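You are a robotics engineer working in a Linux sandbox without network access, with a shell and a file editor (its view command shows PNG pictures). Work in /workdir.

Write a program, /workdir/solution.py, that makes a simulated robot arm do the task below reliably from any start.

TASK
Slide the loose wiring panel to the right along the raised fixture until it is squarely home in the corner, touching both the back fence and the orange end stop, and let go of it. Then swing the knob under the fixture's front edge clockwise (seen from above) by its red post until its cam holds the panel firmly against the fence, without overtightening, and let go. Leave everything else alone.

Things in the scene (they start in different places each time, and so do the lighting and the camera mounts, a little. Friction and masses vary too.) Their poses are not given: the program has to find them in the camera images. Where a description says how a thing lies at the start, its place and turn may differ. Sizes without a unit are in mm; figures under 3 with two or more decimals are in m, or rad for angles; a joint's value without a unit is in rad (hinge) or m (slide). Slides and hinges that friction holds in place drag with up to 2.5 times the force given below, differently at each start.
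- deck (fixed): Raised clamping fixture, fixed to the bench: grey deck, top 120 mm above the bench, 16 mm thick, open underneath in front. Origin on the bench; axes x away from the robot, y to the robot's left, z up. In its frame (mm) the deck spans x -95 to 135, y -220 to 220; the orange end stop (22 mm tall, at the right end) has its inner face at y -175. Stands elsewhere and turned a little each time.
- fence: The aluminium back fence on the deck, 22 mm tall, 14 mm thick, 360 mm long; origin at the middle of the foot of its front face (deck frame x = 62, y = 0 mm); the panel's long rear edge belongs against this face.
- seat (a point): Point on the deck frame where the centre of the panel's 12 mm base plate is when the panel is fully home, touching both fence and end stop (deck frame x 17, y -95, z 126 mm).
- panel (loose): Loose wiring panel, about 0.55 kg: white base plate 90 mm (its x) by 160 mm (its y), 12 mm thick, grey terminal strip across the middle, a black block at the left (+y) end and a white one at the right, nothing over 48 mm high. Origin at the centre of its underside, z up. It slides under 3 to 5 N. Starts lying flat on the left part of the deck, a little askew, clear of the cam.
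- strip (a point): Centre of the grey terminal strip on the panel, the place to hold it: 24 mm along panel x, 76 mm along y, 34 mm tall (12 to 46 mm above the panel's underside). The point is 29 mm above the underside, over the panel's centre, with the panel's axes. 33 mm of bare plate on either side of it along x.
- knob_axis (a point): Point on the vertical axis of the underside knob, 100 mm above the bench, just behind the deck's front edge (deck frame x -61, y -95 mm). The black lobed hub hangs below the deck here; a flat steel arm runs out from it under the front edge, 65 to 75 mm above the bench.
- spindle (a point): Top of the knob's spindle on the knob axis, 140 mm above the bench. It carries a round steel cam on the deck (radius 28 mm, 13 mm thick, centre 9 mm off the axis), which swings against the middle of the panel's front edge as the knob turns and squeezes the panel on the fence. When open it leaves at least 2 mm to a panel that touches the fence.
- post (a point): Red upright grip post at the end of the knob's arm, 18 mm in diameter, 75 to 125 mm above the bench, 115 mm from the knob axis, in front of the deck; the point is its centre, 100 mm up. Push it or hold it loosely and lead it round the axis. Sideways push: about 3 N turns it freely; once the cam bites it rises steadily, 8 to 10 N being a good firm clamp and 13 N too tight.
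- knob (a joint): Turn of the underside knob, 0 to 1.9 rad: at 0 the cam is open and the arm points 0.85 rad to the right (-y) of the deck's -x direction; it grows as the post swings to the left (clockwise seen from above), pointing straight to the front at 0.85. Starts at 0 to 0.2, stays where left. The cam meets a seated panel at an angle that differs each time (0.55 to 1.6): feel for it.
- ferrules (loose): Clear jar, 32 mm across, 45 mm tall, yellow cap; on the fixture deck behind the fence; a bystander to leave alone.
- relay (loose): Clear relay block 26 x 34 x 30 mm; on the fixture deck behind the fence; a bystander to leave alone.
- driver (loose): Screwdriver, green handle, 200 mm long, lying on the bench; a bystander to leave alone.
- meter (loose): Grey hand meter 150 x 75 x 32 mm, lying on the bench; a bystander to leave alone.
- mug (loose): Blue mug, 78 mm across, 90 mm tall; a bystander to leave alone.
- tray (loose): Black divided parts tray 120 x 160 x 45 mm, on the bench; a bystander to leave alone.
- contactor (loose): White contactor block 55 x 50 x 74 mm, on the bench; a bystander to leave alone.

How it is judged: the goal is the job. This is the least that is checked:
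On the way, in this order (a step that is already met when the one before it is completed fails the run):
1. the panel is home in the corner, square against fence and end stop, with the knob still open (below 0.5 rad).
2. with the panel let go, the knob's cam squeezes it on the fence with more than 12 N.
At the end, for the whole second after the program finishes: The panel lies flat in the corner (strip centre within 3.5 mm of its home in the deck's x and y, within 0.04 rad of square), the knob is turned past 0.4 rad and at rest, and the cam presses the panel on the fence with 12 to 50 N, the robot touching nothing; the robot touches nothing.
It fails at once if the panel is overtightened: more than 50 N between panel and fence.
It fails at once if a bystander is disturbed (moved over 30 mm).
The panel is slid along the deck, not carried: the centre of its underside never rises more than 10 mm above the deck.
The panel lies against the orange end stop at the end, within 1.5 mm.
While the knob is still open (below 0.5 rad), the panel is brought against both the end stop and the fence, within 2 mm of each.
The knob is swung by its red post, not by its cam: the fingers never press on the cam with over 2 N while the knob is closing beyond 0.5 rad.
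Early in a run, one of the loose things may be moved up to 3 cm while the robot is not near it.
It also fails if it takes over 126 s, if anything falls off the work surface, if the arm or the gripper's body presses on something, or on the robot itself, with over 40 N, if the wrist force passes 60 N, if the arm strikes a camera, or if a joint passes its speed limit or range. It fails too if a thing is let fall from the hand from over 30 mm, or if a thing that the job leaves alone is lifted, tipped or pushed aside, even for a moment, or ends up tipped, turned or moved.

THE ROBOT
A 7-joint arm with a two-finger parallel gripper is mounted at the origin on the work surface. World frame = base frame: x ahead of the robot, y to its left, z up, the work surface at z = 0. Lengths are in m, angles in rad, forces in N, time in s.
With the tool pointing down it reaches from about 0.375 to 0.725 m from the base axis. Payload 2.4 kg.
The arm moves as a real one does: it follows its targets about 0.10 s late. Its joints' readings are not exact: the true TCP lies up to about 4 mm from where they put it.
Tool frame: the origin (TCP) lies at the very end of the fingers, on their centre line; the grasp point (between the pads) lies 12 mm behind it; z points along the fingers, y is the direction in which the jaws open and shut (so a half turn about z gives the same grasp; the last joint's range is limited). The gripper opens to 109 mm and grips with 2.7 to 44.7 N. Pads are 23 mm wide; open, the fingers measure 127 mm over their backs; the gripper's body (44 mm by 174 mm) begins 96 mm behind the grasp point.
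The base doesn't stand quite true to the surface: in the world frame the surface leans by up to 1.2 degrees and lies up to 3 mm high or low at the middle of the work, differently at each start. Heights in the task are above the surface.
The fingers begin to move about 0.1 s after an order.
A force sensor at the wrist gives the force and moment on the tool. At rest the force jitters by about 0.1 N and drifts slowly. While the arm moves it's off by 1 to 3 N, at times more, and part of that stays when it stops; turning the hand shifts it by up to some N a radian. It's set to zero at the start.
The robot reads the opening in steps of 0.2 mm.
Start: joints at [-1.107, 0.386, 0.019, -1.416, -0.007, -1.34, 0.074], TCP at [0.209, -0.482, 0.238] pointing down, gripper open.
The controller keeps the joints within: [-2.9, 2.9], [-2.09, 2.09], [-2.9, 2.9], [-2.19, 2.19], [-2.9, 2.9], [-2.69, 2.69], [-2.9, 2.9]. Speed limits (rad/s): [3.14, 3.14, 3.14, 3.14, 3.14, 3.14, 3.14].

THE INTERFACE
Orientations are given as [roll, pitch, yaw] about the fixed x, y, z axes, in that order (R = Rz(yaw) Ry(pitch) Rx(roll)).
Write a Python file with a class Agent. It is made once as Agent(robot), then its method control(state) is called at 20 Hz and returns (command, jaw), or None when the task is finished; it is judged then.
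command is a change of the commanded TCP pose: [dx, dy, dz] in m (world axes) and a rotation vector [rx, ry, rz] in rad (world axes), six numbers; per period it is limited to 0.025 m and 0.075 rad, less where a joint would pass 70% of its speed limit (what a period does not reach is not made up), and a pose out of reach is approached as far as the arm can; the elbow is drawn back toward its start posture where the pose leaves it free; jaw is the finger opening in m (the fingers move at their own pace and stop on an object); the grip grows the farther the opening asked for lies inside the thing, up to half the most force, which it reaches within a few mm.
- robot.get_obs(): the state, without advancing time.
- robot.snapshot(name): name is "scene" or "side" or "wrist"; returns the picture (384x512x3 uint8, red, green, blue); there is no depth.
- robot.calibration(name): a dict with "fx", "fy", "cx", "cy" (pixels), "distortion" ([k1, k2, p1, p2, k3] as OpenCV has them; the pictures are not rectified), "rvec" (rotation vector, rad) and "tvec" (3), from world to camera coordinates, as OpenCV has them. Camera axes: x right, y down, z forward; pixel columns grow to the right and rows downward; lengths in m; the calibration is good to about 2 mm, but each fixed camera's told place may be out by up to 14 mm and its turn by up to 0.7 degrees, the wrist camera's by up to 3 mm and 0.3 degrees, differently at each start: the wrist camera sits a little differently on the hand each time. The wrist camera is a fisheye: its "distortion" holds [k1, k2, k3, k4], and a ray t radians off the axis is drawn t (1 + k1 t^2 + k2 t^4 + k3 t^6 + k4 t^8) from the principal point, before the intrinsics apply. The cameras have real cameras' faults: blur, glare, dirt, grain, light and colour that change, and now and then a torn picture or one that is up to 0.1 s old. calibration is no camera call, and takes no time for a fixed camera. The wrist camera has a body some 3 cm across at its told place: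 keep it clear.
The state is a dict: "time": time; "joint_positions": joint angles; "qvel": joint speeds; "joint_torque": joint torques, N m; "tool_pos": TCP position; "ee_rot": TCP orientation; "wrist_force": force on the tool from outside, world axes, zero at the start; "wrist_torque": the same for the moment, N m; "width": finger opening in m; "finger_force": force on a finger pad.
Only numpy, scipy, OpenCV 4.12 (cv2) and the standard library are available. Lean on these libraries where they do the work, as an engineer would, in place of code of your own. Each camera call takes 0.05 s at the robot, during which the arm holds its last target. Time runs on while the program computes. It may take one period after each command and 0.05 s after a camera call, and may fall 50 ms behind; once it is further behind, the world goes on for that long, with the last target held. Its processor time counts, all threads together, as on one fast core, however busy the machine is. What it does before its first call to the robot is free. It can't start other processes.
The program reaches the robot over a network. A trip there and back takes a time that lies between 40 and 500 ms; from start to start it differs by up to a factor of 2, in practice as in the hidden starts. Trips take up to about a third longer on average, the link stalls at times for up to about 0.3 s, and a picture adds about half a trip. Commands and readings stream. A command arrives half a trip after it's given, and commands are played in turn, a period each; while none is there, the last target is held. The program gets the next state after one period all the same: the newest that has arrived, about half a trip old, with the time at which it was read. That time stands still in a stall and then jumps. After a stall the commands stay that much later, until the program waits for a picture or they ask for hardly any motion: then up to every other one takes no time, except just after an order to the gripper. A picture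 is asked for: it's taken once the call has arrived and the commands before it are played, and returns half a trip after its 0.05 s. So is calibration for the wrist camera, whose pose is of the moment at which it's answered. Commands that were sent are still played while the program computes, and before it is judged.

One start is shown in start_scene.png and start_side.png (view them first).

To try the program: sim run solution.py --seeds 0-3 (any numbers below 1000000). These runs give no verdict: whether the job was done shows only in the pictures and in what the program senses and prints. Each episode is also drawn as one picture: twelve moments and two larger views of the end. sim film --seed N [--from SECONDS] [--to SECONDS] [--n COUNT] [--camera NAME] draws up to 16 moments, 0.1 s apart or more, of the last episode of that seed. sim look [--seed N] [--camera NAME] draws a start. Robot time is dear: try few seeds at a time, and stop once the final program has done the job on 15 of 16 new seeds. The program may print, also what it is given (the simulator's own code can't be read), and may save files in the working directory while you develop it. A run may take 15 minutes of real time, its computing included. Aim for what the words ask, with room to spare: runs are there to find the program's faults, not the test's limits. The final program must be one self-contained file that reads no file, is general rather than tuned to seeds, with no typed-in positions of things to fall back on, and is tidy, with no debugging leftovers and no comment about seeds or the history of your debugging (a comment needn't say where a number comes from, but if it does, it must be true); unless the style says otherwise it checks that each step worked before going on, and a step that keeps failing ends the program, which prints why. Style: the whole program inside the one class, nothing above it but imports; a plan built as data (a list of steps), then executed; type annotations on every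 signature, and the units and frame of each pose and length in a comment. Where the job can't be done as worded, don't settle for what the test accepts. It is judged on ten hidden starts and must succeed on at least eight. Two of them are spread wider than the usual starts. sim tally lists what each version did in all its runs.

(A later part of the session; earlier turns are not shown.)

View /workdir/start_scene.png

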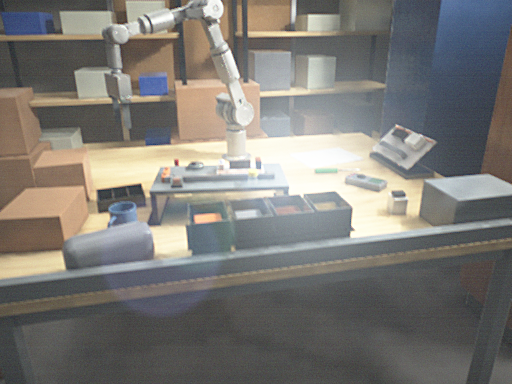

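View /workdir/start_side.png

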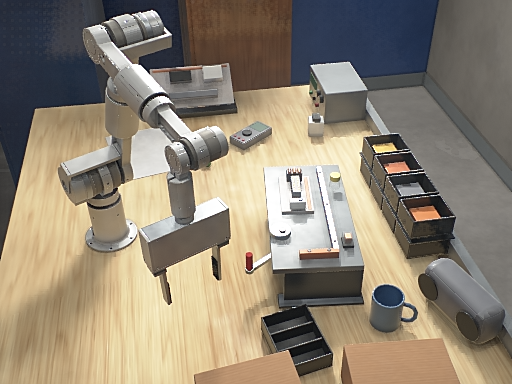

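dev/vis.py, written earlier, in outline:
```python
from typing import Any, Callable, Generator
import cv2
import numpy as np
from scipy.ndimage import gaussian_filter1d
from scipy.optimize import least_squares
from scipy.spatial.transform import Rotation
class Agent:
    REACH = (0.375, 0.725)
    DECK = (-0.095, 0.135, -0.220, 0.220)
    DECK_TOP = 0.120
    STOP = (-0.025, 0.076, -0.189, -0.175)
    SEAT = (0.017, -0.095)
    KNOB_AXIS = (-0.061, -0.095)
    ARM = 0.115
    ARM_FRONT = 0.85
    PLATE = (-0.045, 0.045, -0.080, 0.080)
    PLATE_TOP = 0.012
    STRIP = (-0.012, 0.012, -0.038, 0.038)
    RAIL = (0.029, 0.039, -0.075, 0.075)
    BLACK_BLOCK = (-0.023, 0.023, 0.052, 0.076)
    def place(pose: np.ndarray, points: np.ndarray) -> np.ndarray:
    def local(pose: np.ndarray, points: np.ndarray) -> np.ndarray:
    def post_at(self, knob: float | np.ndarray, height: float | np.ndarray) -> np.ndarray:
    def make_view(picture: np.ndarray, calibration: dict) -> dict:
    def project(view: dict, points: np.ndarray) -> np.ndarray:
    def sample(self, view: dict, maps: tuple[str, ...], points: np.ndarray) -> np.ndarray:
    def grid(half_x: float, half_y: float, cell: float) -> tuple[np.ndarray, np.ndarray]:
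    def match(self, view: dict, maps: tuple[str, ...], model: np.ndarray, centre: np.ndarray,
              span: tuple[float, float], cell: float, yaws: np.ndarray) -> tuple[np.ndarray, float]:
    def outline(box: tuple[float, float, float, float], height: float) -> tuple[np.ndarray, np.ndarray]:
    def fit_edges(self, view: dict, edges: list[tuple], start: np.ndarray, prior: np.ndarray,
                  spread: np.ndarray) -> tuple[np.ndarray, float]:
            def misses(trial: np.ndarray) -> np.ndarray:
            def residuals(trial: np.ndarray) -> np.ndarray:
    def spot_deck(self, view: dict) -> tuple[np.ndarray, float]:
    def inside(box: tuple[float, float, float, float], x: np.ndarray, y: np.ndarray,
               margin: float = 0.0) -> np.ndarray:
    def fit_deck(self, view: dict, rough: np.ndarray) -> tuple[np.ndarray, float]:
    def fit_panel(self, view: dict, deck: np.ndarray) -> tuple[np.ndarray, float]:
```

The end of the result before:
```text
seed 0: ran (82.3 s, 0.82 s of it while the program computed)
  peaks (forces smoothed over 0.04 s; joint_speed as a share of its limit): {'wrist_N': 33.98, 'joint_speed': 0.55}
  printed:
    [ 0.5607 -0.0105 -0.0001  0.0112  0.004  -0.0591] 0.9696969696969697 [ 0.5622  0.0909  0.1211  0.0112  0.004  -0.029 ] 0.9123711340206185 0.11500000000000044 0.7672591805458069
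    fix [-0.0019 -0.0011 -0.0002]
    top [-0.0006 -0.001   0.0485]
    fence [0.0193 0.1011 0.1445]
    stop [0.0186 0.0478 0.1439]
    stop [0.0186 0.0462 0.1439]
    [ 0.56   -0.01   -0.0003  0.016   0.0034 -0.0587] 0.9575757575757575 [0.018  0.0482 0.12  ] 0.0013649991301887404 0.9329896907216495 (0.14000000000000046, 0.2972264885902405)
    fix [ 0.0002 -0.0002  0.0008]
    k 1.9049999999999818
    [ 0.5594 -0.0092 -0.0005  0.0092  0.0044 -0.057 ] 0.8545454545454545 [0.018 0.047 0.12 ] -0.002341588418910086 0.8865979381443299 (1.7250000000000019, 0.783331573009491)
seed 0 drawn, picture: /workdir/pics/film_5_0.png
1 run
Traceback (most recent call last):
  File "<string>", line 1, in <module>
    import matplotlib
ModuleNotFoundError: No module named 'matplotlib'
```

```bash
cd /workdir; cat > dev/t4.py <<'E'
import pickle,sys,numpy as np
from vis import *
np.set_printoptions(precision=2,suppress=True,linewidth=220,floatmode='fixed')
log,pics,dk=pickle.load(open(sys.argv[1],'rb'))
a=Agent(); Rd=Rotation.from_euler('xyz',dk[3:]).as_matrix()
n=int(sys.argv[3])
for i,(tag,st,p,jaw) in enumerate(log):
    if tag in sys.argv[2].split(',') and i%n==0:
        print(tag,'%.2f'%st['time'],a.local(dk,p)*1e3,a.local(dk,st['tool_pos'])*1e3,'F',st['wrist_force']@Rd,'M',st['wrist_torque']@Rd,'%.1f %.1f ff %.1f yaw %.3f'%(jaw*1e3,st['width']*1e3,st['finger_force'],st['ee_rot'][2]-dk[5]))
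E
python3 dev/t4.py dev/e_0.pkl top,grip,square,fence,back,slide,stop,corner,release 3
```

View /workdir/pics/film_5_0.png

```text
top 10.51 [ -4.95 102.70 179.27] [ -5.77 101.84 180.36] F [ 1.37 -0.57  0.14] M [-0.02 -0.04  0.00] 0.0 0.4 ff 0.0 yaw -1.541
top 10.64 [ -4.95 102.70 178.52] [ -5.51 101.92 180.55] F [ 1.26 -0.85 -0.03] M [-0.03 -0.03  0.00] 0.0 0.4 ff 0.0 yaw -1.541
top 10.80 [ -4.94 102.69 177.77] [ -5.18 102.02 180.75] F [ 1.12 -0.73  0.04] M [-0.03 -0.03 -0.01] 0.0 0.4 ff 0.0 yaw -1.541
top 10.95 [ -4.94 102.68 177.02] [ -4.88 102.10 180.40] F [ 1.48 -0.65  0.05] M [-0.03 -0.04 -0.01] 0.0 0.4 ff 0.0 yaw -1.541
top 11.10 [ -4.94 102.67 176.27] [ -5.24 101.99 179.41] F [ 1.35 -0.93 -0.03] M [-0.02 -0.04  0.00] 0.0 0.4 ff 0.0 yaw -1.541
top 11.23 [ -4.93 102.66 175.52] [ -5.42 101.93 178.64] F [ 1.28 -0.30 -0.03] M [-0.03 -0.04 -0.01] 0.0 0.4 ff 0.0 yaw -1.541
top 11.39 [ -4.93 102.65 174.77] [ -5.51 101.88 177.84] F [ 1.21 -0.69  0.13] M [-0.02 -0.04  0.00] 0.0 0.4 ff 0.0 yaw -1.541
top 11.56 [ -4.93 102.64 174.02] [ -5.54 101.87 177.06] F [ 1.18 -0.70  0.20] M [-0.02 -0.03 -0.00] 0.0 0.4 ff 0.0 yaw -1.541
top 11.71 [ -4.92 102.64 173.27] [ -5.55 101.86 176.40] F [ 1.24 -0.59  0.25] M [-0.02 -0.03 -0.00] 0.0 0.4 ff 0.0 yaw -1.541
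top 11.85 [ -4.92 102.63 172.52] [ -5.54 101.85 175.80] F [ 1.22 -0.72  0.20] M [-0.02 -0.04 -0.00] 0.0 0.4 ff 0.0 yaw -1.541
top 12.01 [ -4.92 102.62 171.77] [ -5.54 101.84 175.14] F [ 1.46 -0.82 -0.23] M [-0.02 -0.04 -0.00] 0.0 0.4 ff 0.0 yaw -1.541
top 12.14 [ -4.91 102.61 171.02] [ -5.53 101.84 174.59] F [ 1.46 -0.57 -0.09] M [-0.02 -0.04 -0.01] 0.0 0.4 ff 0.0 yaw -1.541
top 12.30 [ -4.91 102.60 170.27] [ -5.50 101.84 173.97] F [ 1.17 -0.40 -0.10] M [-0.02 -0.04 -0.00] 0.0 0.4 ff 0.0 yaw -1.541
top 12.45 [ -4.91 102.59 169.52] [ -5.53 101.82 172.94] F [ 1.01 -0.55  0.30] M [-0.02 -0.03 -0.01] 0.0 0.4 ff 0.0 yaw -1.541
top 12.60 [ -4.91 102.59 168.77] [ -5.56 101.80 171.83] F [ 1.66 -0.36  0.25] M [-0.02 -0.04  0.00] 0.0 0.4 ff 0.0 yaw -1.541
top 12.76 [ -4.90 102.58 168.02] [ -5.57 101.78 170.86] F [ 1.30 -0.57  0.28] M [-0.02 -0.04 -0.01] 0.0 0.4 ff 0.0 yaw -1.541
top 12.89 [ -4.90 102.57 167.27] [ -5.57 101.77 170.13] F [ 1.26 -0.64  0.11] M [-0.02 -0.03 -0.00] 0.0 0.4 ff 0.0 yaw -1.541
top 13.06 [ -4.90 102.56 166.52] [ -5.57 101.76 169.28] F [ 1.42 -0.60  0.07] M [-0.02 -0.04 -0.01] 0.0 0.4 ff 0.0 yaw -1.541
top 13.21 [ -4.89 102.55 165.77] [ -5.57 101.75 168.71] F [ 1.35 -0.49  1.66] M [ 0.01 -0.02 -0.00] 0.0 0.4 ff 0.7 yaw -1.541
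top 13.36 [ -4.89 102.55 165.27] [ -5.57 101.75 168.65] F [ 1.10 -0.09  5.58] M [0.09 0.01 0.00] 0.0 0.4 ff 2.8 yaw -1.541
top 13.49 [ -4.89 102.55 165.27] [ -5.57 101.75 168.60] F [ 0.31 -0.03  9.14] M [0.13 0.14 0.00] 0.0 0.4 ff 4.5 yaw -1.541
top 13.65 [ -4.89 102.55 165.27] [ -5.57 101.74 168.54] F [-0.82  0.10 13.59] M [ 0.15  0.43 -0.01] 0.0 0.4 ff 6.8 yaw -1.540
top 13.81 [ -4.89 102.55 165.27] [ -5.56 101.74 168.51] F [-1.96 -0.08 16.71] M [ 0.16  0.63 -0.01] 0.0 0.4 ff 8.3 yaw -1.540
top 13.95 [ -4.89 102.55 165.27] [ -5.56 101.74 168.50] F [-2.23 -0.02 17.61] M [ 0.15  0.70 -0.02] 0.0 0.4 ff 8.7 yaw -1.540
top 14.08 [ -4.89 102.55 165.27] [ -5.56 101.74 168.49] F [-2.43 -0.15 18.42] M [ 0.15  0.76 -0.01] 0.0 0.4 ff 9.1 yaw -1.540
top 14.24 [ -4.89 102.55 165.27] [ -5.56 101.74 168.48] F [-2.69 -0.09 19.30] M [ 0.15  0.85 -0.01] 0.0 0.4 ff 9.5 yaw -1.540
grip 17.25 [ -4.96 102.71 144.02] [ -5.46 101.80 144.69] F [ 0.98 -0.47  0.18] M [-0.02 -0.03 -0.00] 34.0 55.1 ff 0.0 yaw -1.541
grip 17.41 [ -4.96 102.71 144.02] [ -5.56 101.85 144.55] F [ 1.50 -0.54 -0.02] M [-0.02 -0.03 -0.01] 33.1 55.1 ff 0.0 yaw -1.541
grip 17.55 [ -4.96 102.71 144.02] [ -5.60 101.84 144.49] F [ 1.44 -0.57 -0.03] M [-0.03 -0.03 -0.00] 32.2 55.1 ff 0.0 yaw -1.541
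grip 17.71 [ -4.96 102.71 144.02] [ -5.62 101.82 144.46] F [ 1.16 -0.81 -0.01] M [-0.02 -0.03  0.00] 31.3 53.9 ff 0.0 yaw -1.541
grip 17.85 [ -4.96 102.71 144.02] [ -5.63 101.83 144.45] F [ 1.22 -0.55 -0.23] M [-0.03 -0.03 -0.00] 30.4 37.4 ff 0.0 yaw -1.541
grip 18.01 [ -4.96 102.71 144.02] [ -5.64 101.82 144.44] F [ 1.26 -0.70  0.22] M [-0.02 -0.03 -0.00] 29.5 32.6 ff 0.0 yaw -1.541
grip 18.14 [ -4.96 102.71 144.02] [ -5.65 101.82 144.43] F [ 1.30 -0.75  0.30] M [-0.02 -0.04  0.00] 28.6 31.8 ff 0.0 yaw -1.542
grip 18.30 [ -4.96 102.71 144.02] [ -5.67 101.89 144.41] F [ 1.65 -0.74  0.16] M [-0.04 -0.04 -0.01] 27.7 30.8 ff 0.0 yaw -1.541
grip 18.46 [ -4.96 102.71 144.02] [ -5.72 102.16 144.38] F [ 1.24 -0.68  0.06] M [-0.02 -0.04  0.00] 26.8 29.7 ff 0.0 yaw -1.541
grip 18.57 [ -4.96 102.71 144.02] [ -5.73 102.27 144.37] F [ 1.27 -0.67  0.34] M [-0.03 -0.04 -0.01] 25.9 29.1 ff 0.0 yaw -1.541
grip 18.75 [ -4.96 102.71 144.02] [ -5.74 102.32 144.35] F [ 1.37 -0.65  0.07] M [-0.03 -0.04 -0.00] 25.0 27.9 ff 0.0 yaw -1.541
grip 18.91 [ -4.96 102.71 144.02] [ -5.24 102.48 144.35] F [ 1.58 -0.65  0.11] M [-0.02 -0.05  0.00] 24.1 27.1 ff 0.0 yaw -1.540
grip 19.04 [ -4.96 102.71 144.02] [ -4.93 102.48 144.36] F [ 3.15 -0.31 -0.90] M [ 0.06 -0.38 -0.01] 23.2 26.3 ff 0.8 yaw -1.541
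grip 19.21 [ -4.96 102.71 144.02] [ -4.67 102.43 144.35] F [ 4.54  0.21 -1.30] M [ 0.14 -0.67  0.01] 22.3 25.3 ff 1.6 yaw -1.541
grip 19.32 [ -4.96 102.71 144.02] [ -4.86 102.31 144.36] F [ 4.60  0.31 -1.37] M [ 0.14 -0.66  0.00] 21.4 24.7 ff 1.6 yaw -1.541
grip 19.51 [ -4.96 102.71 144.02] [ -5.21 102.16 144.36] F [ 4.75  0.26 -0.99] M [ 0.18 -0.68  0.00] 20.5 23.9 ff 22.3 yaw -1.541
grip 19.63 [ -4.96 102.71 144.02] [ -5.35 102.13 144.36] F [ 4.69  0.58 -1.00] M [ 0.19 -0.71  0.00] 19.6 23.9 ff 22.3 yaw -1.541
grip 19.81 [ -4.96 102.71 144.02] [ -5.43 102.10 144.36] F [ 4.74  0.50 -1.27] M [ 0.20 -0.74  0.00] 18.7 23.9 ff 22.3 yaw -1.541
grip 19.96 [ -4.96 102.71 144.02] [ -5.48 102.09 144.36] F [ 4.57  0.60 -1.00] M [ 0.22 -0.77  0.00] 17.8 23.9 ff 22.3 yaw -1.541
grip 20.11 [ -4.96 102.71 144.02] [ -5.47 102.08 144.36] F [ 4.83  0.59 -1.17] M [ 0.26 -0.79  0.01] 16.9 23.9 ff 22.3 yaw -1.541
grip 20.23 [ -4.96 102.71 144.02] [ -5.57 102.05 144.36] F [ 4.32  0.58 -1.26] M [ 0.26 -0.76  0.00] 16.0 23.9 ff 22.3 yaw -1.541
grip 20.41 [ -4.96 102.71 144.02] [ -5.58 102.04 144.36] F [ 4.13  1.00 -1.13] M [ 0.28 -0.76  0.00] 16.0 23.9 ff 22.3 yaw -1.541
grip 20.53 [ -4.96 102.71 144.02] [ -5.57 102.04 144.37] F [ 4.41  0.88 -1.11] M [ 0.28 -0.74 -0.00] 16.0 23.9 ff 22.3 yaw -1.541
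grip 20.71 [ -4.96 102.71 144.02] [ -5.58 102.04 144.36] F [ 4.27  1.08 -0.57] M [ 0.30 -0.75 -0.00] 16.0 23.9 ff 22.3 yaw -1.541
grip 20.82 [ -4.96 102.71 144.02] [ -5.58 102.04 144.36] F [ 4.17  0.75 -0.45] M [ 0.31 -0.74  0.00] 16.0 23.9 ff 22.3 yaw -1.541
grip 21.01 [ -4.96 102.71 144.02] [ -5.57 102.05 144.35] F [ 4.18  1.07 -0.13] M [ 0.33 -0.76 -0.01] 16.0 23.9 ff 22.3 yaw -1.541
square 21.15 [ -4.96 102.71 144.02] [ -5.58 102.03 144.36] F [ 4.35  1.21 -0.21] M [ 0.34 -0.74 -0.00] 16.0 23.9 ff 22.3 yaw -1.541
square 21.31 [ -4.96 102.71 144.02] [ -5.58 102.03 144.35] F [4.26 1.12 0.07] M [ 0.36 -0.77 -0.00] 16.0 23.9 ff 22.3 yaw -1.541
square 21.45 [ -4.96 102.71 144.02] [ -5.58 102.04 144.35] F [4.54 1.17 0.31] M [ 0.37 -0.77  0.01] 16.0 23.9 ff 22.3 yaw -1.541
square 21.59 [ -4.96 102.71 144.02] [ -5.69 101.96 144.35] F [3.68 1.43 0.13] M [ 0.40 -0.66  0.19] 16.0 23.9 ff 22.3 yaw -1.545
square 21.74 [ -4.96 102.71 144.02] [ -6.26 101.63 144.37] F [ 2.60  1.33 -1.48] M [ 0.39 -0.54  0.18] 16.0 23.9 ff 22.4 yaw -1.565
square 21.91 [ -4.96 102.71 144.02] [ -6.38 101.58 144.39] F [ 2.56  1.26 -1.95] M [ 0.39 -0.49  0.16] 16.0 23.9 ff 22.4 yaw -1.570
fence 22.06 [ -4.71 102.71 144.02] [ -6.41 101.57 144.39] F [ 2.51  1.16 -2.17] M [ 0.35 -0.47  0.14] 16.0 23.9 ff 22.4 yaw -1.571
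fence 22.20 [ -3.96 102.71 144.02] [ -6.41 101.57 144.40] F [ 2.27  0.96 -2.08] M [ 0.32 -0.41  0.15] 16.0 23.9 ff 22.4 yaw -1.571
fence 22.35 [ -3.21 102.71 144.02] [ -6.41 101.57 144.39] F [ 1.71  1.08 -1.94] M [ 0.31 -0.31  0.17] 16.0 23.9 ff 22.4 yaw -1.571
fence 22.51 [ -2.46 102.71 144.02] [ -6.42 101.57 144.36] F [0.82 1.17 0.85] M [ 0.34 -0.22  0.17] 16.0 23.9 ff 22.4 yaw -1.572
fence 22.65 [ -1.71 102.71 144.02] [ -6.38 101.55 144.42] F [-0.15  0.78  1.35] M [ 0.37 -0.03  0.17] 16.0 23.9 ff 22.4 yaw -1.572
fence 22.79 [ -0.96 102.71 144.02] [ -6.34 101.55 144.46] F [-2.66 -0.17  3.42] M [0.21 0.49 0.11] 16.0 23.9 ff 22.4 yaw -1.572
fence 22.94 [ -0.21 102.71 144.02] [ -6.30 101.54 144.51] F [-5.33 -0.19  5.74] M [0.14 1.04 0.10] 16.0 23.9 ff 22.4 yaw -1.572
fence 23.11 [  0.54 102.71 144.02] [ -6.26 101.53 144.56] F [-6.87 -0.42  6.92] M [0.12 1.34 0.07] 16.0 23.9 ff 22.4 yaw -1.572
fence 23.26 [  1.29 102.71 144.02] [ -5.32 101.54 144.54] F [-6.34 -0.40  6.28] M [0.12 1.23 0.02] 16.0 23.9 ff 22.4 yaw -1.573
fence 23.41 [  2.04 102.71 144.02] [ -4.55 101.52 144.53] F [-6.35 -0.36  6.25] M [0.12 1.22 0.03] 16.0 23.9 ff 22.4 yaw -1.573
fence 23.56 [  2.79 102.71 144.02] [ -3.80 101.49 144.54] F [-6.02 -0.38  6.20] M [0.11 1.22 0.03] 16.0 23.9 ff 22.4 yaw -1.573
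fence 23.70 [  3.54 102.71 144.02] [ -3.08 101.47 144.54] F [-6.45 -0.52  6.38] M [0.11 1.22 0.02] 16.0 23.9 ff 22.4 yaw -1.573
fence 23.85 [  4.29 102.71 144.02] [ -2.33 101.45 144.54] F [-6.14 -0.32  6.11] M [0.11 1.22 0.01] 16.0 23.9 ff 22.4 yaw -1.573
fence 23.99 [  5.04 102.71 144.02] [ -1.61 101.44 144.54] F [-6.30 -0.48  6.07] M [0.11 1.22 0.02] 16.0 23.9 ff 22.4 yaw -1.574
fence 24.06 [  5.79 102.71 144.02] [ -1.28 101.43 144.54] F [-6.28 -0.46  5.79] M [0.11 1.22 0.02] 16.0 23.9 ff 22.4 yaw -1.574
fence 24.29 [  6.54 102.71 144.02] [ -0.09 101.41 144.55] F [-6.00 -0.61  5.94] M [0.11 1.22 0.02] 16.0 23.9 ff 22.4 yaw -1.574
fence 24.46 [  7.29 102.71 144.02] [  0.33 101.40 144.54] F [-6.19 -0.69  6.11] M [0.10 1.22 0.02] 16.0 23.9 ff 22.4 yaw -1.574
fence 24.61 [  8.04 102.71 144.02] [  0.35 101.40 144.58] F [-6.76 -0.45  7.02] M [0.10 1.38 0.02] 16.0 23.9 ff 22.4 yaw -1.574
fence 24.73 [  8.79 102.71 144.02] [  0.43 101.39 144.61] F [-8.53 -0.55  7.37] M [0.09 1.53 0.02] 16.0 23.9 ff 22.4 yaw -1.574
fence 24.91 [  9.54 102.71 144.02] [  1.58 101.37 144.60] F [-7.79 -0.50  7.33] M [0.09 1.49 0.03] 16.0 23.9 ff 22.4 yaw -1.574
fence 25.05 [ 10.29 102.71 144.02] [  2.71 101.36 144.56] F [-6.23 -0.64  6.20] M [0.10 1.28 0.02] 16.0 23.9 ff 22.4 yaw -1.574
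fence 25.21 [ 11.04 102.71 144.02] [  2.90 101.35 144.60] F [-7.40 -0.81  7.16] M [0.08 1.46 0.03] 16.0 23.9 ff 22.4 yaw -1.574
fence 25.34 [ 11.79 102.71 144.02] [  3.96 101.34 144.57] F [-7.29 -0.58  6.95] M [0.08 1.40 0.03] 16.0 23.9 ff 22.4 yaw -1.574
fence 25.51 [ 12.54 102.71 144.02] [  5.13 101.32 144.55] F [-4.73 -0.77  5.28] M [0.14 1.00 0.03] 16.0 23.9 ff 22.4 yaw -1.574
fence 25.62 [ 13.29 102.71 144.02] [  5.22 101.32 144.59] F [-7.51 -0.87  7.28] M [0.08 1.47 0.03] 16.0 23.9 ff 22.4 yaw -1.574
fence 25.81 [ 14.04 102.71 144.02] [  6.44 101.30 144.57] F [-6.88 -0.63  6.74] M [0.09 1.35 0.03] 16.0 23.9 ff 22.4 yaw -1.574
fence 25.93 [ 14.79 102.71 144.02] [  6.47 101.30 144.61] F [-7.92 -0.80  7.76] M [0.07 1.57 0.03] 16.0 23.9 ff 22.4 yaw -1.574
fence 26.10 [ 15.54 102.71 144.02] [  7.69 101.29 144.59] F [-7.34 -0.73  7.35] M [0.08 1.44 0.03] 16.0 23.9 ff 22.4 yaw -1.574
fence 26.26 [ 16.29 102.71 144.02] [  8.89 101.28 144.56] F [-5.45 -0.53  5.55] M [0.12 1.09 0.03] 16.0 23.9 ff 22.4 yaw -1.574
fence 26.39 [ 17.04 102.71 144.02] [  8.94 101.28 144.61] F [-7.63 -0.71  7.46] M [0.08 1.53 0.02] 16.0 23.9 ff 22.4 yaw -1.574
fence 26.56 [ 17.79 102.71 144.02] [ 10.14 101.27 144.58] F [-7.03 -0.30  6.61] M [0.08 1.38 0.03] 16.0 23.9 ff 22.4 yaw -1.574
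fence 26.71 [ 18.54 102.71 144.02] [ 11.01 101.28 144.58] F [-5.06 -0.58  4.74] M [0.12 0.99 0.01] 16.0 23.9 ff 22.4 yaw -1.574
fence 26.85 [ 19.29 102.71 144.02] [ 11.36 101.27 144.60] F [-7.76 -0.70  7.10] M [0.07 1.47 0.03] 16.0 23.9 ff 22.4 yaw -1.574
fence 26.92 [ 20.04 102.71 144.02] [ 11.53 101.27 144.62] F [-7.50 -0.65  6.43] M [0.07 1.43 0.02] 16.0 23.9 ff 22.4 yaw -1.574
fence 27.16 [ 20.79 102.71 144.02] [ 12.76 101.26 144.62] F [-7.53 -1.09  6.46] M [0.08 1.42 0.02] 16.0 23.9 ff 22.4 yaw -1.574
fence 27.31 [ 21.54 102.71 144.02] [ 13.77 101.26 144.60] F [-7.23 -0.73  6.74] M [0.07 1.43 0.04] 16.0 23.9 ff 22.4 yaw -1.574
fence 27.43 [ 22.29 102.71 144.02] [ 14.72 101.26 144.58] F [-4.72 -0.64  5.12] M [0.13 0.97 0.02] 16.0 23.9 ff 22.4 yaw -1.574
fence 27.60 [ 23.04 102.71 144.02] [ 14.99 101.25 144.63] F [-7.71 -0.82  7.40] M [0.07 1.53 0.03] 16.0 23.9 ff 22.4 yaw -1.574
fence 27.76 [ 23.79 102.71 144.02] [ 16.16 101.25 144.59] F [-7.02 -0.52  6.68] M [0.08 1.38 0.03] 16.0 23.9 ff 22.4 yaw -1.574
fence 27.88 [ 24.54 102.71 144.02] [ 16.41 101.25 144.63] F [-7.33 -1.12  6.35] M [0.07 1.38 0.03] 16.0 23.9 ff 22.4 yaw -1.574
fence 28.04 [ 25.29 102.71 144.02] [ 17.36 101.25 144.62] F [-7.36 -0.83  7.16] M [0.07 1.46 0.03] 16.0 23.9 ff 22.4 yaw -1.574
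fence 28.20 [ 26.04 102.71 144.02] [ 18.52 101.25 144.59] F [-6.74 -0.69  6.08] M [0.08 1.31 0.02] 16.0 23.9 ff 22.4 yaw -1.574
fence 28.35 [ 26.79 102.71 144.02] [ 18.86 101.25 144.63] F [-7.04 -0.68  5.80] M [0.08 1.32 0.02] 16.0 23.9 ff 22.4 yaw -1.574
fence 28.42 [ 27.54 102.71 144.02] [ 19.33 101.19 144.58] F [-7.48 -0.67  6.70] M [0.06 1.39 0.08] 16.0 23.9 ff 22.4 yaw -1.573
fence 28.42 [ 28.29 102.71 144.02] [ 19.33 101.19 144.58] F [-7.48 -0.67  6.70] M [0.06 1.39 0.08] 16.0 23.9 ff 22.4 yaw -1.573
fence 28.81 [ 28.29 102.71 144.02] [ 19.34 101.16 144.59] F [-10.87  -0.81   9.35] M [-0.02  2.10  0.05] 16.0 23.9 ff 22.4 yaw -1.573
fence 28.94 [ 28.29 102.71 144.02] [ 19.34 101.15 144.59] F [-11.76  -0.86   9.79] M [-0.04  2.31  0.04] 16.0 23.9 ff 22.4 yaw -1.573
fence 29.11 [ 28.29 102.71 144.02] [ 19.33 101.13 144.56] F [-13.38  -1.14  10.51] M [-0.07  2.60  0.03] 16.0 23.9 ff 22.4 yaw -1.573
fence 29.25 [ 28.29 102.71 144.02] [ 19.32 101.13 144.55] F [-14.93  -1.00  11.36] M [-0.09  2.86  0.03] 16.0 23.9 ff 22.4 yaw -1.573
fence 29.41 [ 28.29 102.71 144.02] [ 19.31 101.13 144.53] F [-15.06  -1.33  11.79] M [-0.10  2.96  0.02] 16.0 23.9 ff 22.4 yaw -1.573
fence 29.55 [ 28.29 102.71 144.02] [ 19.31 101.13 144.53] F [-15.07  -1.20  11.49] M [-0.10  2.96  0.01] 16.0 23.9 ff 22.4 yaw -1.573
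back 29.71 [ 28.09 102.71 144.02] [ 19.31 101.12 144.52] F [-15.05  -1.15  11.75] M [-0.11  2.97  0.01] 16.0 23.9 ff 22.4 yaw -1.573
back 29.86 [ 27.49 102.71 144.02] [ 19.31 101.13 144.53] F [-14.93  -1.06  11.80] M [-0.11  2.98  0.01] 16.0 23.9 ff 22.4 yaw -1.573
back 30.01 [ 26.89 102.71 144.02] [ 19.31 101.12 144.53] F [-15.07  -1.21  11.85] M [-0.11  2.97  0.00] 16.0 23.9 ff 22.4 yaw -1.573
back 30.15 [ 26.29 102.71 144.02] [ 19.31 101.13 144.53] F [-15.26  -1.37  11.87] M [-0.11  2.98  0.02] 16.0 23.9 ff 22.4 yaw -1.573
back 30.15 [ 25.69 102.71 144.02] [ 19.31 101.13 144.53] F [-15.26  -1.37  11.87] M [-0.11  2.98  0.02] 16.0 23.9 ff 22.4 yaw -1.573
back 30.45 [ 25.29 102.71 144.02] [ 19.31 101.13 144.53] F [-15.20  -1.24  11.82] M [-0.11  2.98  0.00] 16.0 23.9 ff 22.4 yaw -1.573
back 30.61 [ 25.29 102.71 144.02] [ 19.26 101.12 144.41] F [-14.96  -1.04  13.33] M [-0.07  2.96  0.00] 16.0 23.9 ff 22.4 yaw -1.573
back 30.73 [ 25.29 102.71 144.02] [ 19.21 101.12 144.29] F [-14.51  -0.85  13.76] M [-0.05  2.88  0.01] 16.0 23.9 ff 22.4 yaw -1.573
back 30.90 [ 25.29 102.71 144.02] [ 19.19 101.13 144.25] F [-13.37  -0.59  13.08] M [-0.01  2.65  0.01] 16.0 23.9 ff 22.4 yaw -1.574
back 31.06 [ 25.29 102.71 144.02] [ 19.18 101.13 144.24] F [-13.10  -0.53  12.99] M [0.01 2.59 0.01] 16.0 23.9 ff 22.4 yaw -1.574
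back 31.21 [ 25.29 102.71 144.02] [ 19.18 101.13 144.23] F [-13.19  -0.54  12.91] M [0.01 2.58 0.01] 16.0 23.9 ff 22.4 yaw -1.574
back 31.35 [ 25.29 102.71 144.02] [ 19.18 101.13 144.24] F [-13.04  -0.43  12.84] M [0.01 2.59 0.00] 16.0 23.9 ff 22.4 yaw -1.574
slide 31.51 [ 25.29  99.71 144.02] [ 19.18 101.13 144.23] F [-13.03  -0.35  13.04] M [0.00 2.59 0.00] 16.0 23.9 ff 22.4 yaw -1.574
slide 31.63 [ 25.29  95.21 144.02] [ 19.18 101.13 144.24] F [-12.92  -0.58  12.87] M [0.01 2.59 0.01] 16.0 23.9 ff 22.4 yaw -1.574
slide 31.79 [ 25.29  90.71 144.02] [ 19.18 101.13 144.23] F [-13.12  -0.49  12.88] M [0.01 2.59 0.01] 16.0 23.9 ff 22.4 yaw -1.574
slide 31.82 [ 25.29  86.21 144.02] [ 19.18 101.13 144.23] F [-12.88  -0.48  13.06] M [0.01 2.59 0.00] 16.0 23.9 ff 22.4 yaw -1.574
slide 32.09 [ 25.29  81.71 144.02] [ 19.18 101.13 144.18] F [-12.30   5.78  12.31] M [ 1.11  2.49 -0.04] 16.0 23.9 ff 22.4 yaw -1.575
slide 32.25 [ 25.29  77.21 144.02] [ 19.18 101.14 144.16] F [-11.97   6.96  12.71] M [ 1.28  2.45 -0.11] 16.0 23.9 ff 22.3 yaw -1.574
slide 32.39 [ 25.29  72.71 144.02] [ 19.18 101.13 144.13] F [-11.75  10.62  13.55] M [ 2.00  2.44 -0.11] 16.0 23.9 ff 22.3 yaw -1.572
slide 32.55 [ 25.29  68.21 144.02] [ 19.18 101.00 144.08] F [-11.49  14.12  13.07] M [ 2.80  2.40 -0.13] 16.0 23.9 ff 22.3 yaw -1.570
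slide 32.70 [ 25.29  63.71 144.02] [ 19.19 100.79 144.04] F [-11.00  17.72  13.24] M [ 3.52  2.36 -0.19] 16.0 23.9 ff 22.3 yaw -1.568
slide 32.86 [ 25.29  59.21 144.02] [ 19.15  97.90 144.02] F [-11.25  17.95  12.89] M [ 3.60  2.38 -0.23] 16.0 23.9 ff 22.3 yaw -1.567
slide 33.00 [ 25.29  54.71 144.02] [ 19.10  94.32 144.02] F [-11.60  18.17  13.60] M [ 3.65  2.39 -0.26] 16.0 23.9 ff 22.3 yaw -1.567
slide 33.15 [ 25.29  50.21 144.02] [ 19.06  90.49 144.01] F [-10.92  18.96  13.49] M [ 3.73  2.43 -0.25] 16.0 23.9 ff 22.3 yaw -1.566
slide 33.31 [ 25.29  47.21 144.02] [ 19.00  86.32 144.00] F [-11.68  19.58  13.61] M [ 3.72  2.47 -0.29] 16.0 23.9 ff 22.4 yaw -1.566
slide 33.46 [ 25.29  47.21 144.02] [ 18.96  82.43 143.99] F [-11.99  19.75  14.09] M [ 3.84  2.53 -0.28] 16.0 23.9 ff 22.4 yaw -1.565
slide 33.60 [ 25.29  47.21 144.02] [ 18.93  78.71 143.98] F [-11.77  19.34  14.26] M [ 3.90  2.57 -0.29] 16.0 23.9 ff 22.4 yaw -1.565
slide 33.75 [ 25.29  47.21 144.02] [ 18.89  74.74 143.96] F [-12.16  19.53  14.49] M [ 3.99  2.62 -0.28] 16.0 23.9 ff 22.3 yaw -1.564
slide 33.91 [ 25.29  47.21 144.02] [ 18.86  72.12 143.96] F [-12.45  19.68  14.91] M [ 4.01  2.65 -0.28] 16.0 23.9 ff 22.4 yaw -1.564
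slide 34.06 [ 25.29  47.21 144.02] [ 18.86  71.95 143.97] F [-12.38  19.83  14.85] M [ 4.01  2.64 -0.28] 16.0 23.9 ff 22.4 yaw -1.564
slide 34.18 [ 25.29  47.21 144.02] [ 18.86  71.95 143.97] F [-12.62  20.01  14.77] M [ 4.01  2.64 -0.28] 16.0 23.9 ff 22.4 yaw -1.564
stop 34.34 [ 25.29  46.71 144.02] [ 18.87  71.94 143.97] F [-12.36  20.07  14.84] M [ 4.04  2.63 -0.27] 16.0 23.9 ff 22.4 yaw -1.565
stop 34.50 [ 25.29  45.96 144.02] [ 18.86  71.95 143.97] F [-12.57  20.05  14.88] M [ 4.06  2.64 -0.28] 16.0 23.9 ff 22.4 yaw -1.565
stop 34.66 [ 25.29  45.21 144.02] [ 18.86  71.94 143.96] F [-12.65  20.11  14.79] M [ 4.07  2.63 -0.28] 16.0 23.9 ff 22.4 yaw -1.565
stop 34.79 [ 25.29  44.46 144.02] [ 18.85  71.29 143.96] F [-12.50  20.06  14.71] M [ 3.99  2.64 -0.28] 16.0 23.9 ff 22.4 yaw -1.565
stop 34.96 [ 25.29  43.71 144.02] [ 18.84  70.47 143.96] F [-12.51  19.59  14.67] M [ 4.00  2.64 -0.27] 16.0 23.9 ff 22.4 yaw -1.565
stop 35.09 [ 25.29  42.96 144.02] [ 18.83  69.81 143.96] F [-12.32  19.71  14.70] M [ 4.01  2.65 -0.27] 16.0 23.9 ff 22.4 yaw -1.565
stop 35.24 [ 25.29  42.21 144.02] [ 18.83  69.08 143.96] F [-12.71  19.77  14.97] M [ 4.02  2.65 -0.28] 16.0 23.9 ff 22.4 yaw -1.565
stop 35.41 [ 25.29  41.46 144.02] [ 18.82  68.28 143.96] F [-12.90  20.08  14.88] M [ 4.04  2.66 -0.28] 16.0 23.9 ff 22.4 yaw -1.565
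stop 35.54 [ 25.29  40.71 144.02] [ 18.81  67.65 143.96] F [-12.81  19.84  14.94] M [ 4.04  2.67 -0.28] 16.0 23.9 ff 22.4 yaw -1.565
stop 35.70 [ 25.29  39.96 144.02] [ 18.80  66.92 143.96] F [-13.05  19.97  14.88] M [ 4.05  2.68 -0.28] 16.0 23.9 ff 22.4 yaw -1.565
stop 35.85 [ 25.29  39.21 144.02] [ 18.79  66.20 143.96] F [-13.05  20.20  14.93] M [ 4.06  2.70 -0.28] 16.0 23.9 ff 22.4 yaw -1.565
stop 35.99 [ 25.29  38.46 144.02] [ 18.79  65.52 143.96] F [-13.10  20.12  15.12] M [ 4.07  2.69 -0.28] 16.0 23.9 ff 22.4 yaw -1.565
stop 36.16 [ 25.29  37.71 144.02] [ 18.78  64.73 143.96] F [-13.24  20.34  15.05] M [ 4.09  2.70 -0.28] 16.0 23.9 ff 22.4 yaw -1.565
stop 36.31 [ 25.29  36.96 144.02] [ 18.77  64.01 143.96] F [-13.08  20.19  15.19] M [ 4.11  2.72 -0.28] 16.0 23.9 ff 22.4 yaw -1.565
stop 36.44 [ 25.29  36.21 144.02] [ 18.76  63.37 143.96] F [-13.27  20.41  15.02] M [ 4.13  2.72 -0.28] 16.0 23.9 ff 22.4 yaw -1.565
stop 36.61 [ 25.29  35.46 144.02] [ 18.74  62.53 143.96] F [-13.17  20.50  14.97] M [ 4.11  2.73 -0.30] 16.0 23.9 ff 22.4 yaw -1.565
stop 36.75 [ 25.29  34.71 144.02] [ 18.74  61.87 143.96] F [-13.50  20.42  15.14] M [ 4.13  2.76 -0.29] 16.0 23.9 ff 22.4 yaw -1.565
stop 36.90 [ 25.29  33.96 144.02] [ 18.73  61.16 143.96] F [-13.25  20.52  15.32] M [ 4.14  2.76 -0.30] 16.0 23.9 ff 22.4 yaw -1.565
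stop 37.06 [ 25.29  33.21 144.02] [ 18.72  60.40 143.96] F [-13.18  20.66  15.17] M [ 4.14  2.77 -0.30] 16.0 23.9 ff 22.4 yaw -1.565
stop 37.19 [ 25.29  32.46 144.02] [ 18.71  59.77 143.96] F [-13.26  20.53  15.38] M [ 4.16  2.78 -0.30] 16.0 23.9 ff 22.4 yaw -1.565
stop 37.36 [ 25.29  31.71 144.02] [ 18.70  58.98 143.96] F [-13.28  20.74  15.46] M [ 4.17  2.78 -0.30] 16.0 23.9 ff 22.4 yaw -1.565
stop 37.51 [ 25.29  30.96 144.02] [ 18.70  58.30 143.96] F [-13.45  20.56  15.21] M [ 4.18  2.79 -0.30] 16.0 23.9 ff 22.4 yaw -1.565
stop 37.66 [ 25.29  30.21 144.02] [ 18.68  57.60 143.96] F [-13.63  20.50  15.50] M [ 4.19  2.80 -0.30] 16.0 23.9 ff 22.4 yaw -1.565
stop 37.80 [ 25.29  29.46 144.02] [ 18.67  56.92 143.96] F [-13.71  20.91  15.41] M [ 4.18  2.80 -0.32] 16.0 23.9 ff 22.4 yaw -1.565
stop 37.94 [ 25.29  28.71 144.02] [ 18.67  56.24 143.96] F [-13.73  20.92  15.96] M [ 4.20  2.83 -0.32] 16.0 23.9 ff 22.4 yaw -1.565
stop 38.11 [ 25.29  27.96 144.02] [ 18.65  55.45 143.95] F [-13.89  20.91  15.77] M [ 4.21  2.83 -0.32] 16.0 23.9 ff 22.4 yaw -1.565
stop 38.25 [ 25.29  27.21 144.02] [ 18.64  54.83 143.95] F [-13.93  20.87  15.58] M [ 4.22  2.84 -0.33] 16.0 23.9 ff 22.4 yaw -1.565
stop 38.40 [ 25.29  26.46 144.02] [ 18.63  54.13 143.95] F [-13.86  20.82  15.87] M [ 4.22  2.84 -0.32] 16.0 23.9 ff 22.4 yaw -1.565
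stop 38.56 [ 25.29  25.71 144.02] [ 18.64  53.35 143.94] F [-13.76  20.99  15.99] M [ 4.27  2.87 -0.30] 16.0 24.1 ff 22.4 yaw -1.565
stop 38.71 [ 25.29  24.96 144.02] [ 18.64  52.66 143.94] F [-13.69  21.33  15.71] M [ 4.26  2.87 -0.30] 16.0 24.1 ff 22.4 yaw -1.565
stop 38.85 [ 25.29  24.21 144.02] [ 18.64  51.98 143.94] F [-13.77  21.10  15.59] M [ 4.26  2.87 -0.30] 16.0 24.1 ff 22.4 yaw -1.565
stop 38.99 [ 25.29  23.46 144.02] [ 18.63  51.31 143.94] F [-13.95  21.50  15.81] M [ 4.29  2.88 -0.31] 16.0 24.1 ff 22.4 yaw -1.565
stop 39.15 [ 25.29  22.71 144.02] [ 18.62  50.61 143.94] F [-14.12  21.67  15.70] M [ 4.29  2.89 -0.31] 16.0 24.1 ff 22.4 yaw -1.565
stop 39.30 [ 25.29  22.21 144.02] [ 18.62  49.93 143.94] F [-14.14  21.50  15.87] M [ 4.29  2.90 -0.31] 16.0 24.1 ff 22.4 yaw -1.565
stop 39.42 [ 25.29  22.21 144.02] [ 18.60  49.34 143.93] F [-14.20  21.36  16.10] M [ 4.31  2.90 -0.31] 16.0 24.1 ff 22.4 yaw -1.565
stop 39.60 [ 25.29  22.21 144.02] [ 18.60  48.56 143.94] F [-14.11  21.75  16.02] M [ 4.32  2.91 -0.31] 16.0 24.1 ff 22.4 yaw -1.565
stop 39.76 [ 25.29  22.21 144.02] [ 18.59  47.95 143.94] F [-14.28  21.35  16.18] M [ 4.32  2.92 -0.31] 16.0 24.1 ff 22.4 yaw -1.565
stop 39.89 [ 25.29  22.21 144.02] [ 18.58  47.88 143.94] F [-14.22  21.49  16.11] M [ 4.32  2.91 -0.30] 16.0 24.1 ff 22.4 yaw -1.565
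stop 40.06 [ 25.29  22.21 144.02] [ 18.58  47.85 143.94] F [-14.16  21.63  15.95] M [ 4.33  2.91 -0.30] 16.0 24.1 ff 22.4 yaw -1.565
stop 40.19 [ 25.29  22.21 144.02] [ 18.59  47.85 143.94] F [-13.85  21.56  16.13] M [ 4.33  2.90 -0.30] 16.0 24.1 ff 22.4 yaw -1.565
corner 40.35 [ 25.59  22.21 144.02] [ 18.59  47.85 143.94] F [-14.01  21.44  15.90] M [ 4.33  2.91 -0.31] 16.0 24.1 ff 22.4 yaw -1.565
corner 40.50 [ 26.04  22.21 144.02] [ 18.59  47.84 143.95] F [-14.02  21.93  15.53] M [ 4.24  2.91 -0.31] 16.0 24.1 ff 22.4 yaw -1.565
corner 40.64 [ 26.49  22.21 144.02] [ 18.58  47.75 143.92] F [-13.99  21.56  15.69] M [ 4.33  2.92 -0.28] 16.0 24.1 ff 22.4 yaw -1.565
corner 40.80 [ 26.94  22.21 144.02] [ 18.59  47.75 143.93] F [-13.99  21.58  15.94] M [ 4.38  2.91 -0.27] 16.0 24.1 ff 22.4 yaw -1.565
corner 40.93 [ 27.39  22.21 144.02] [ 18.59  47.75 143.93] F [-14.05  21.95  16.11] M [ 4.41  2.92 -0.27] 16.0 24.1 ff 22.4 yaw -1.565
corner 41.11 [ 27.84  22.21 144.02] [ 18.58  47.75 143.93] F [-14.08  22.09  15.81] M [ 4.45  2.94 -0.27] 16.0 24.1 ff 22.4 yaw -1.565
corner 41.26 [ 28.29  22.21 144.02] [ 18.60  46.58 143.96] F [-13.75  19.82  12.88] M [ 4.02  2.87 -0.23] 16.0 24.1 ff 22.4 yaw -1.565
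corner 41.39 [ 28.74  22.21 144.02] [ 18.59  46.24 143.97] F [-14.29  20.01  13.03] M [ 4.04  2.96 -0.25] 16.0 24.1 ff 22.4 yaw -1.566
corner 41.56 [ 29.19  22.21 144.02] [ 18.59  46.23 143.96] F [-15.58  20.22  13.59] M [ 4.10  3.13 -0.27] 16.0 24.1 ff 22.4 yaw -1.566
corner 41.71 [ 29.64  22.21 144.02] [ 18.59  46.21 143.95] F [-16.36  20.19  13.85] M [ 4.12  3.29 -0.29] 16.0 24.1 ff 22.4 yaw -1.567
corner 41.84 [ 30.09  22.21 144.02] [ 18.58  46.20 143.94] F [-17.19  20.56  14.47] M [ 4.13  3.43 -0.32] 16.0 24.1 ff 22.4 yaw -1.567
corner 42.00 [ 30.24  22.21 144.02] [ 18.58  46.18 143.93] F [-17.66  20.64  14.53] M [ 4.15  3.60 -0.33] 16.0 24.1 ff 22.4 yaw -1.567
corner 42.14 [ 30.24  22.21 144.02] [ 18.58  46.19 143.92] F [-18.65  20.84  15.21] M [ 4.19  3.75 -0.33] 16.0 24.1 ff 22.4 yaw -1.568
corner 42.30 [ 30.24  22.21 144.02] [ 18.57  46.18 143.90] F [-19.31  20.65  15.61] M [ 4.18  3.92 -0.34] 16.0 24.1 ff 22.4 yaw -1.568
corner 42.45 [ 30.24  22.21 144.02] [ 18.56  46.18 143.89] F [-19.59  20.61  15.83] M [ 4.17  3.98 -0.34] 16.0 24.1 ff 22.4 yaw -1.568
corner 42.59 [ 30.24  22.21 144.02] [ 18.56  46.17 143.89] F [-19.56  20.84  15.94] M [ 4.17  3.98 -0.34] 16.0 24.1 ff 22.4 yaw -1.568
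corner 42.75 [ 30.24  22.21 144.02] [ 18.56  46.17 143.89] F [-19.88  20.79  15.72] M [ 4.17  3.99 -0.34] 16.0 24.1 ff 22.4 yaw -1.568
corner 42.90 [ 30.24  22.21 144.02] [ 18.56  46.18 143.89] F [-19.68  20.80  15.93] M [ 4.17  3.99 -0.34] 16.0 24.1 ff 22.4 yaw -1.568
release 43.06 [ 30.24  22.21 144.02] [ 18.56  46.17 143.89] F [-19.65  20.66  15.94] M [ 4.17  3.99 -0.34] 50.0 24.1 ff 22.4 yaw -1.568
release 43.19 [ 30.24  22.21 144.02] [ 18.56  46.17 143.88] F [-19.66  20.78  16.03] M [ 4.17  3.99 -0.34] 50.0 24.1 ff 22.4 yaw -1.568
release 43.35 [ 30.24  22.21 144.02] [ 18.56  46.18 143.89] F [-19.71  20.67  16.09] M [ 4.16  4.00 -0.33] 50.0 24.1 ff 22.4 yaw -1.568
release 43.51 [ 30.24  22.21 144.02] [ 24.74  31.83 142.83] F [-1.99  2.72 -0.03] M [ 0.64  0.78 -0.08] 50.0 36.6 ff 2.4 yaw -1.568
release 43.66 [ 30.24  22.21 144.02] [ 29.67  19.15 144.22] F [ 1.80 -1.69  0.67] M [-0.11 -0.05 -0.01] 50.0 49.2 ff 0.0 yaw -1.576
release 43.81 [ 30.24  22.21 144.02] [ 29.41  17.95 144.31] F [ 1.08 -0.82  0.24] M [-0.02 -0.01 -0.00] 50.0 50.0 ff 0.0 yaw -1.579
```

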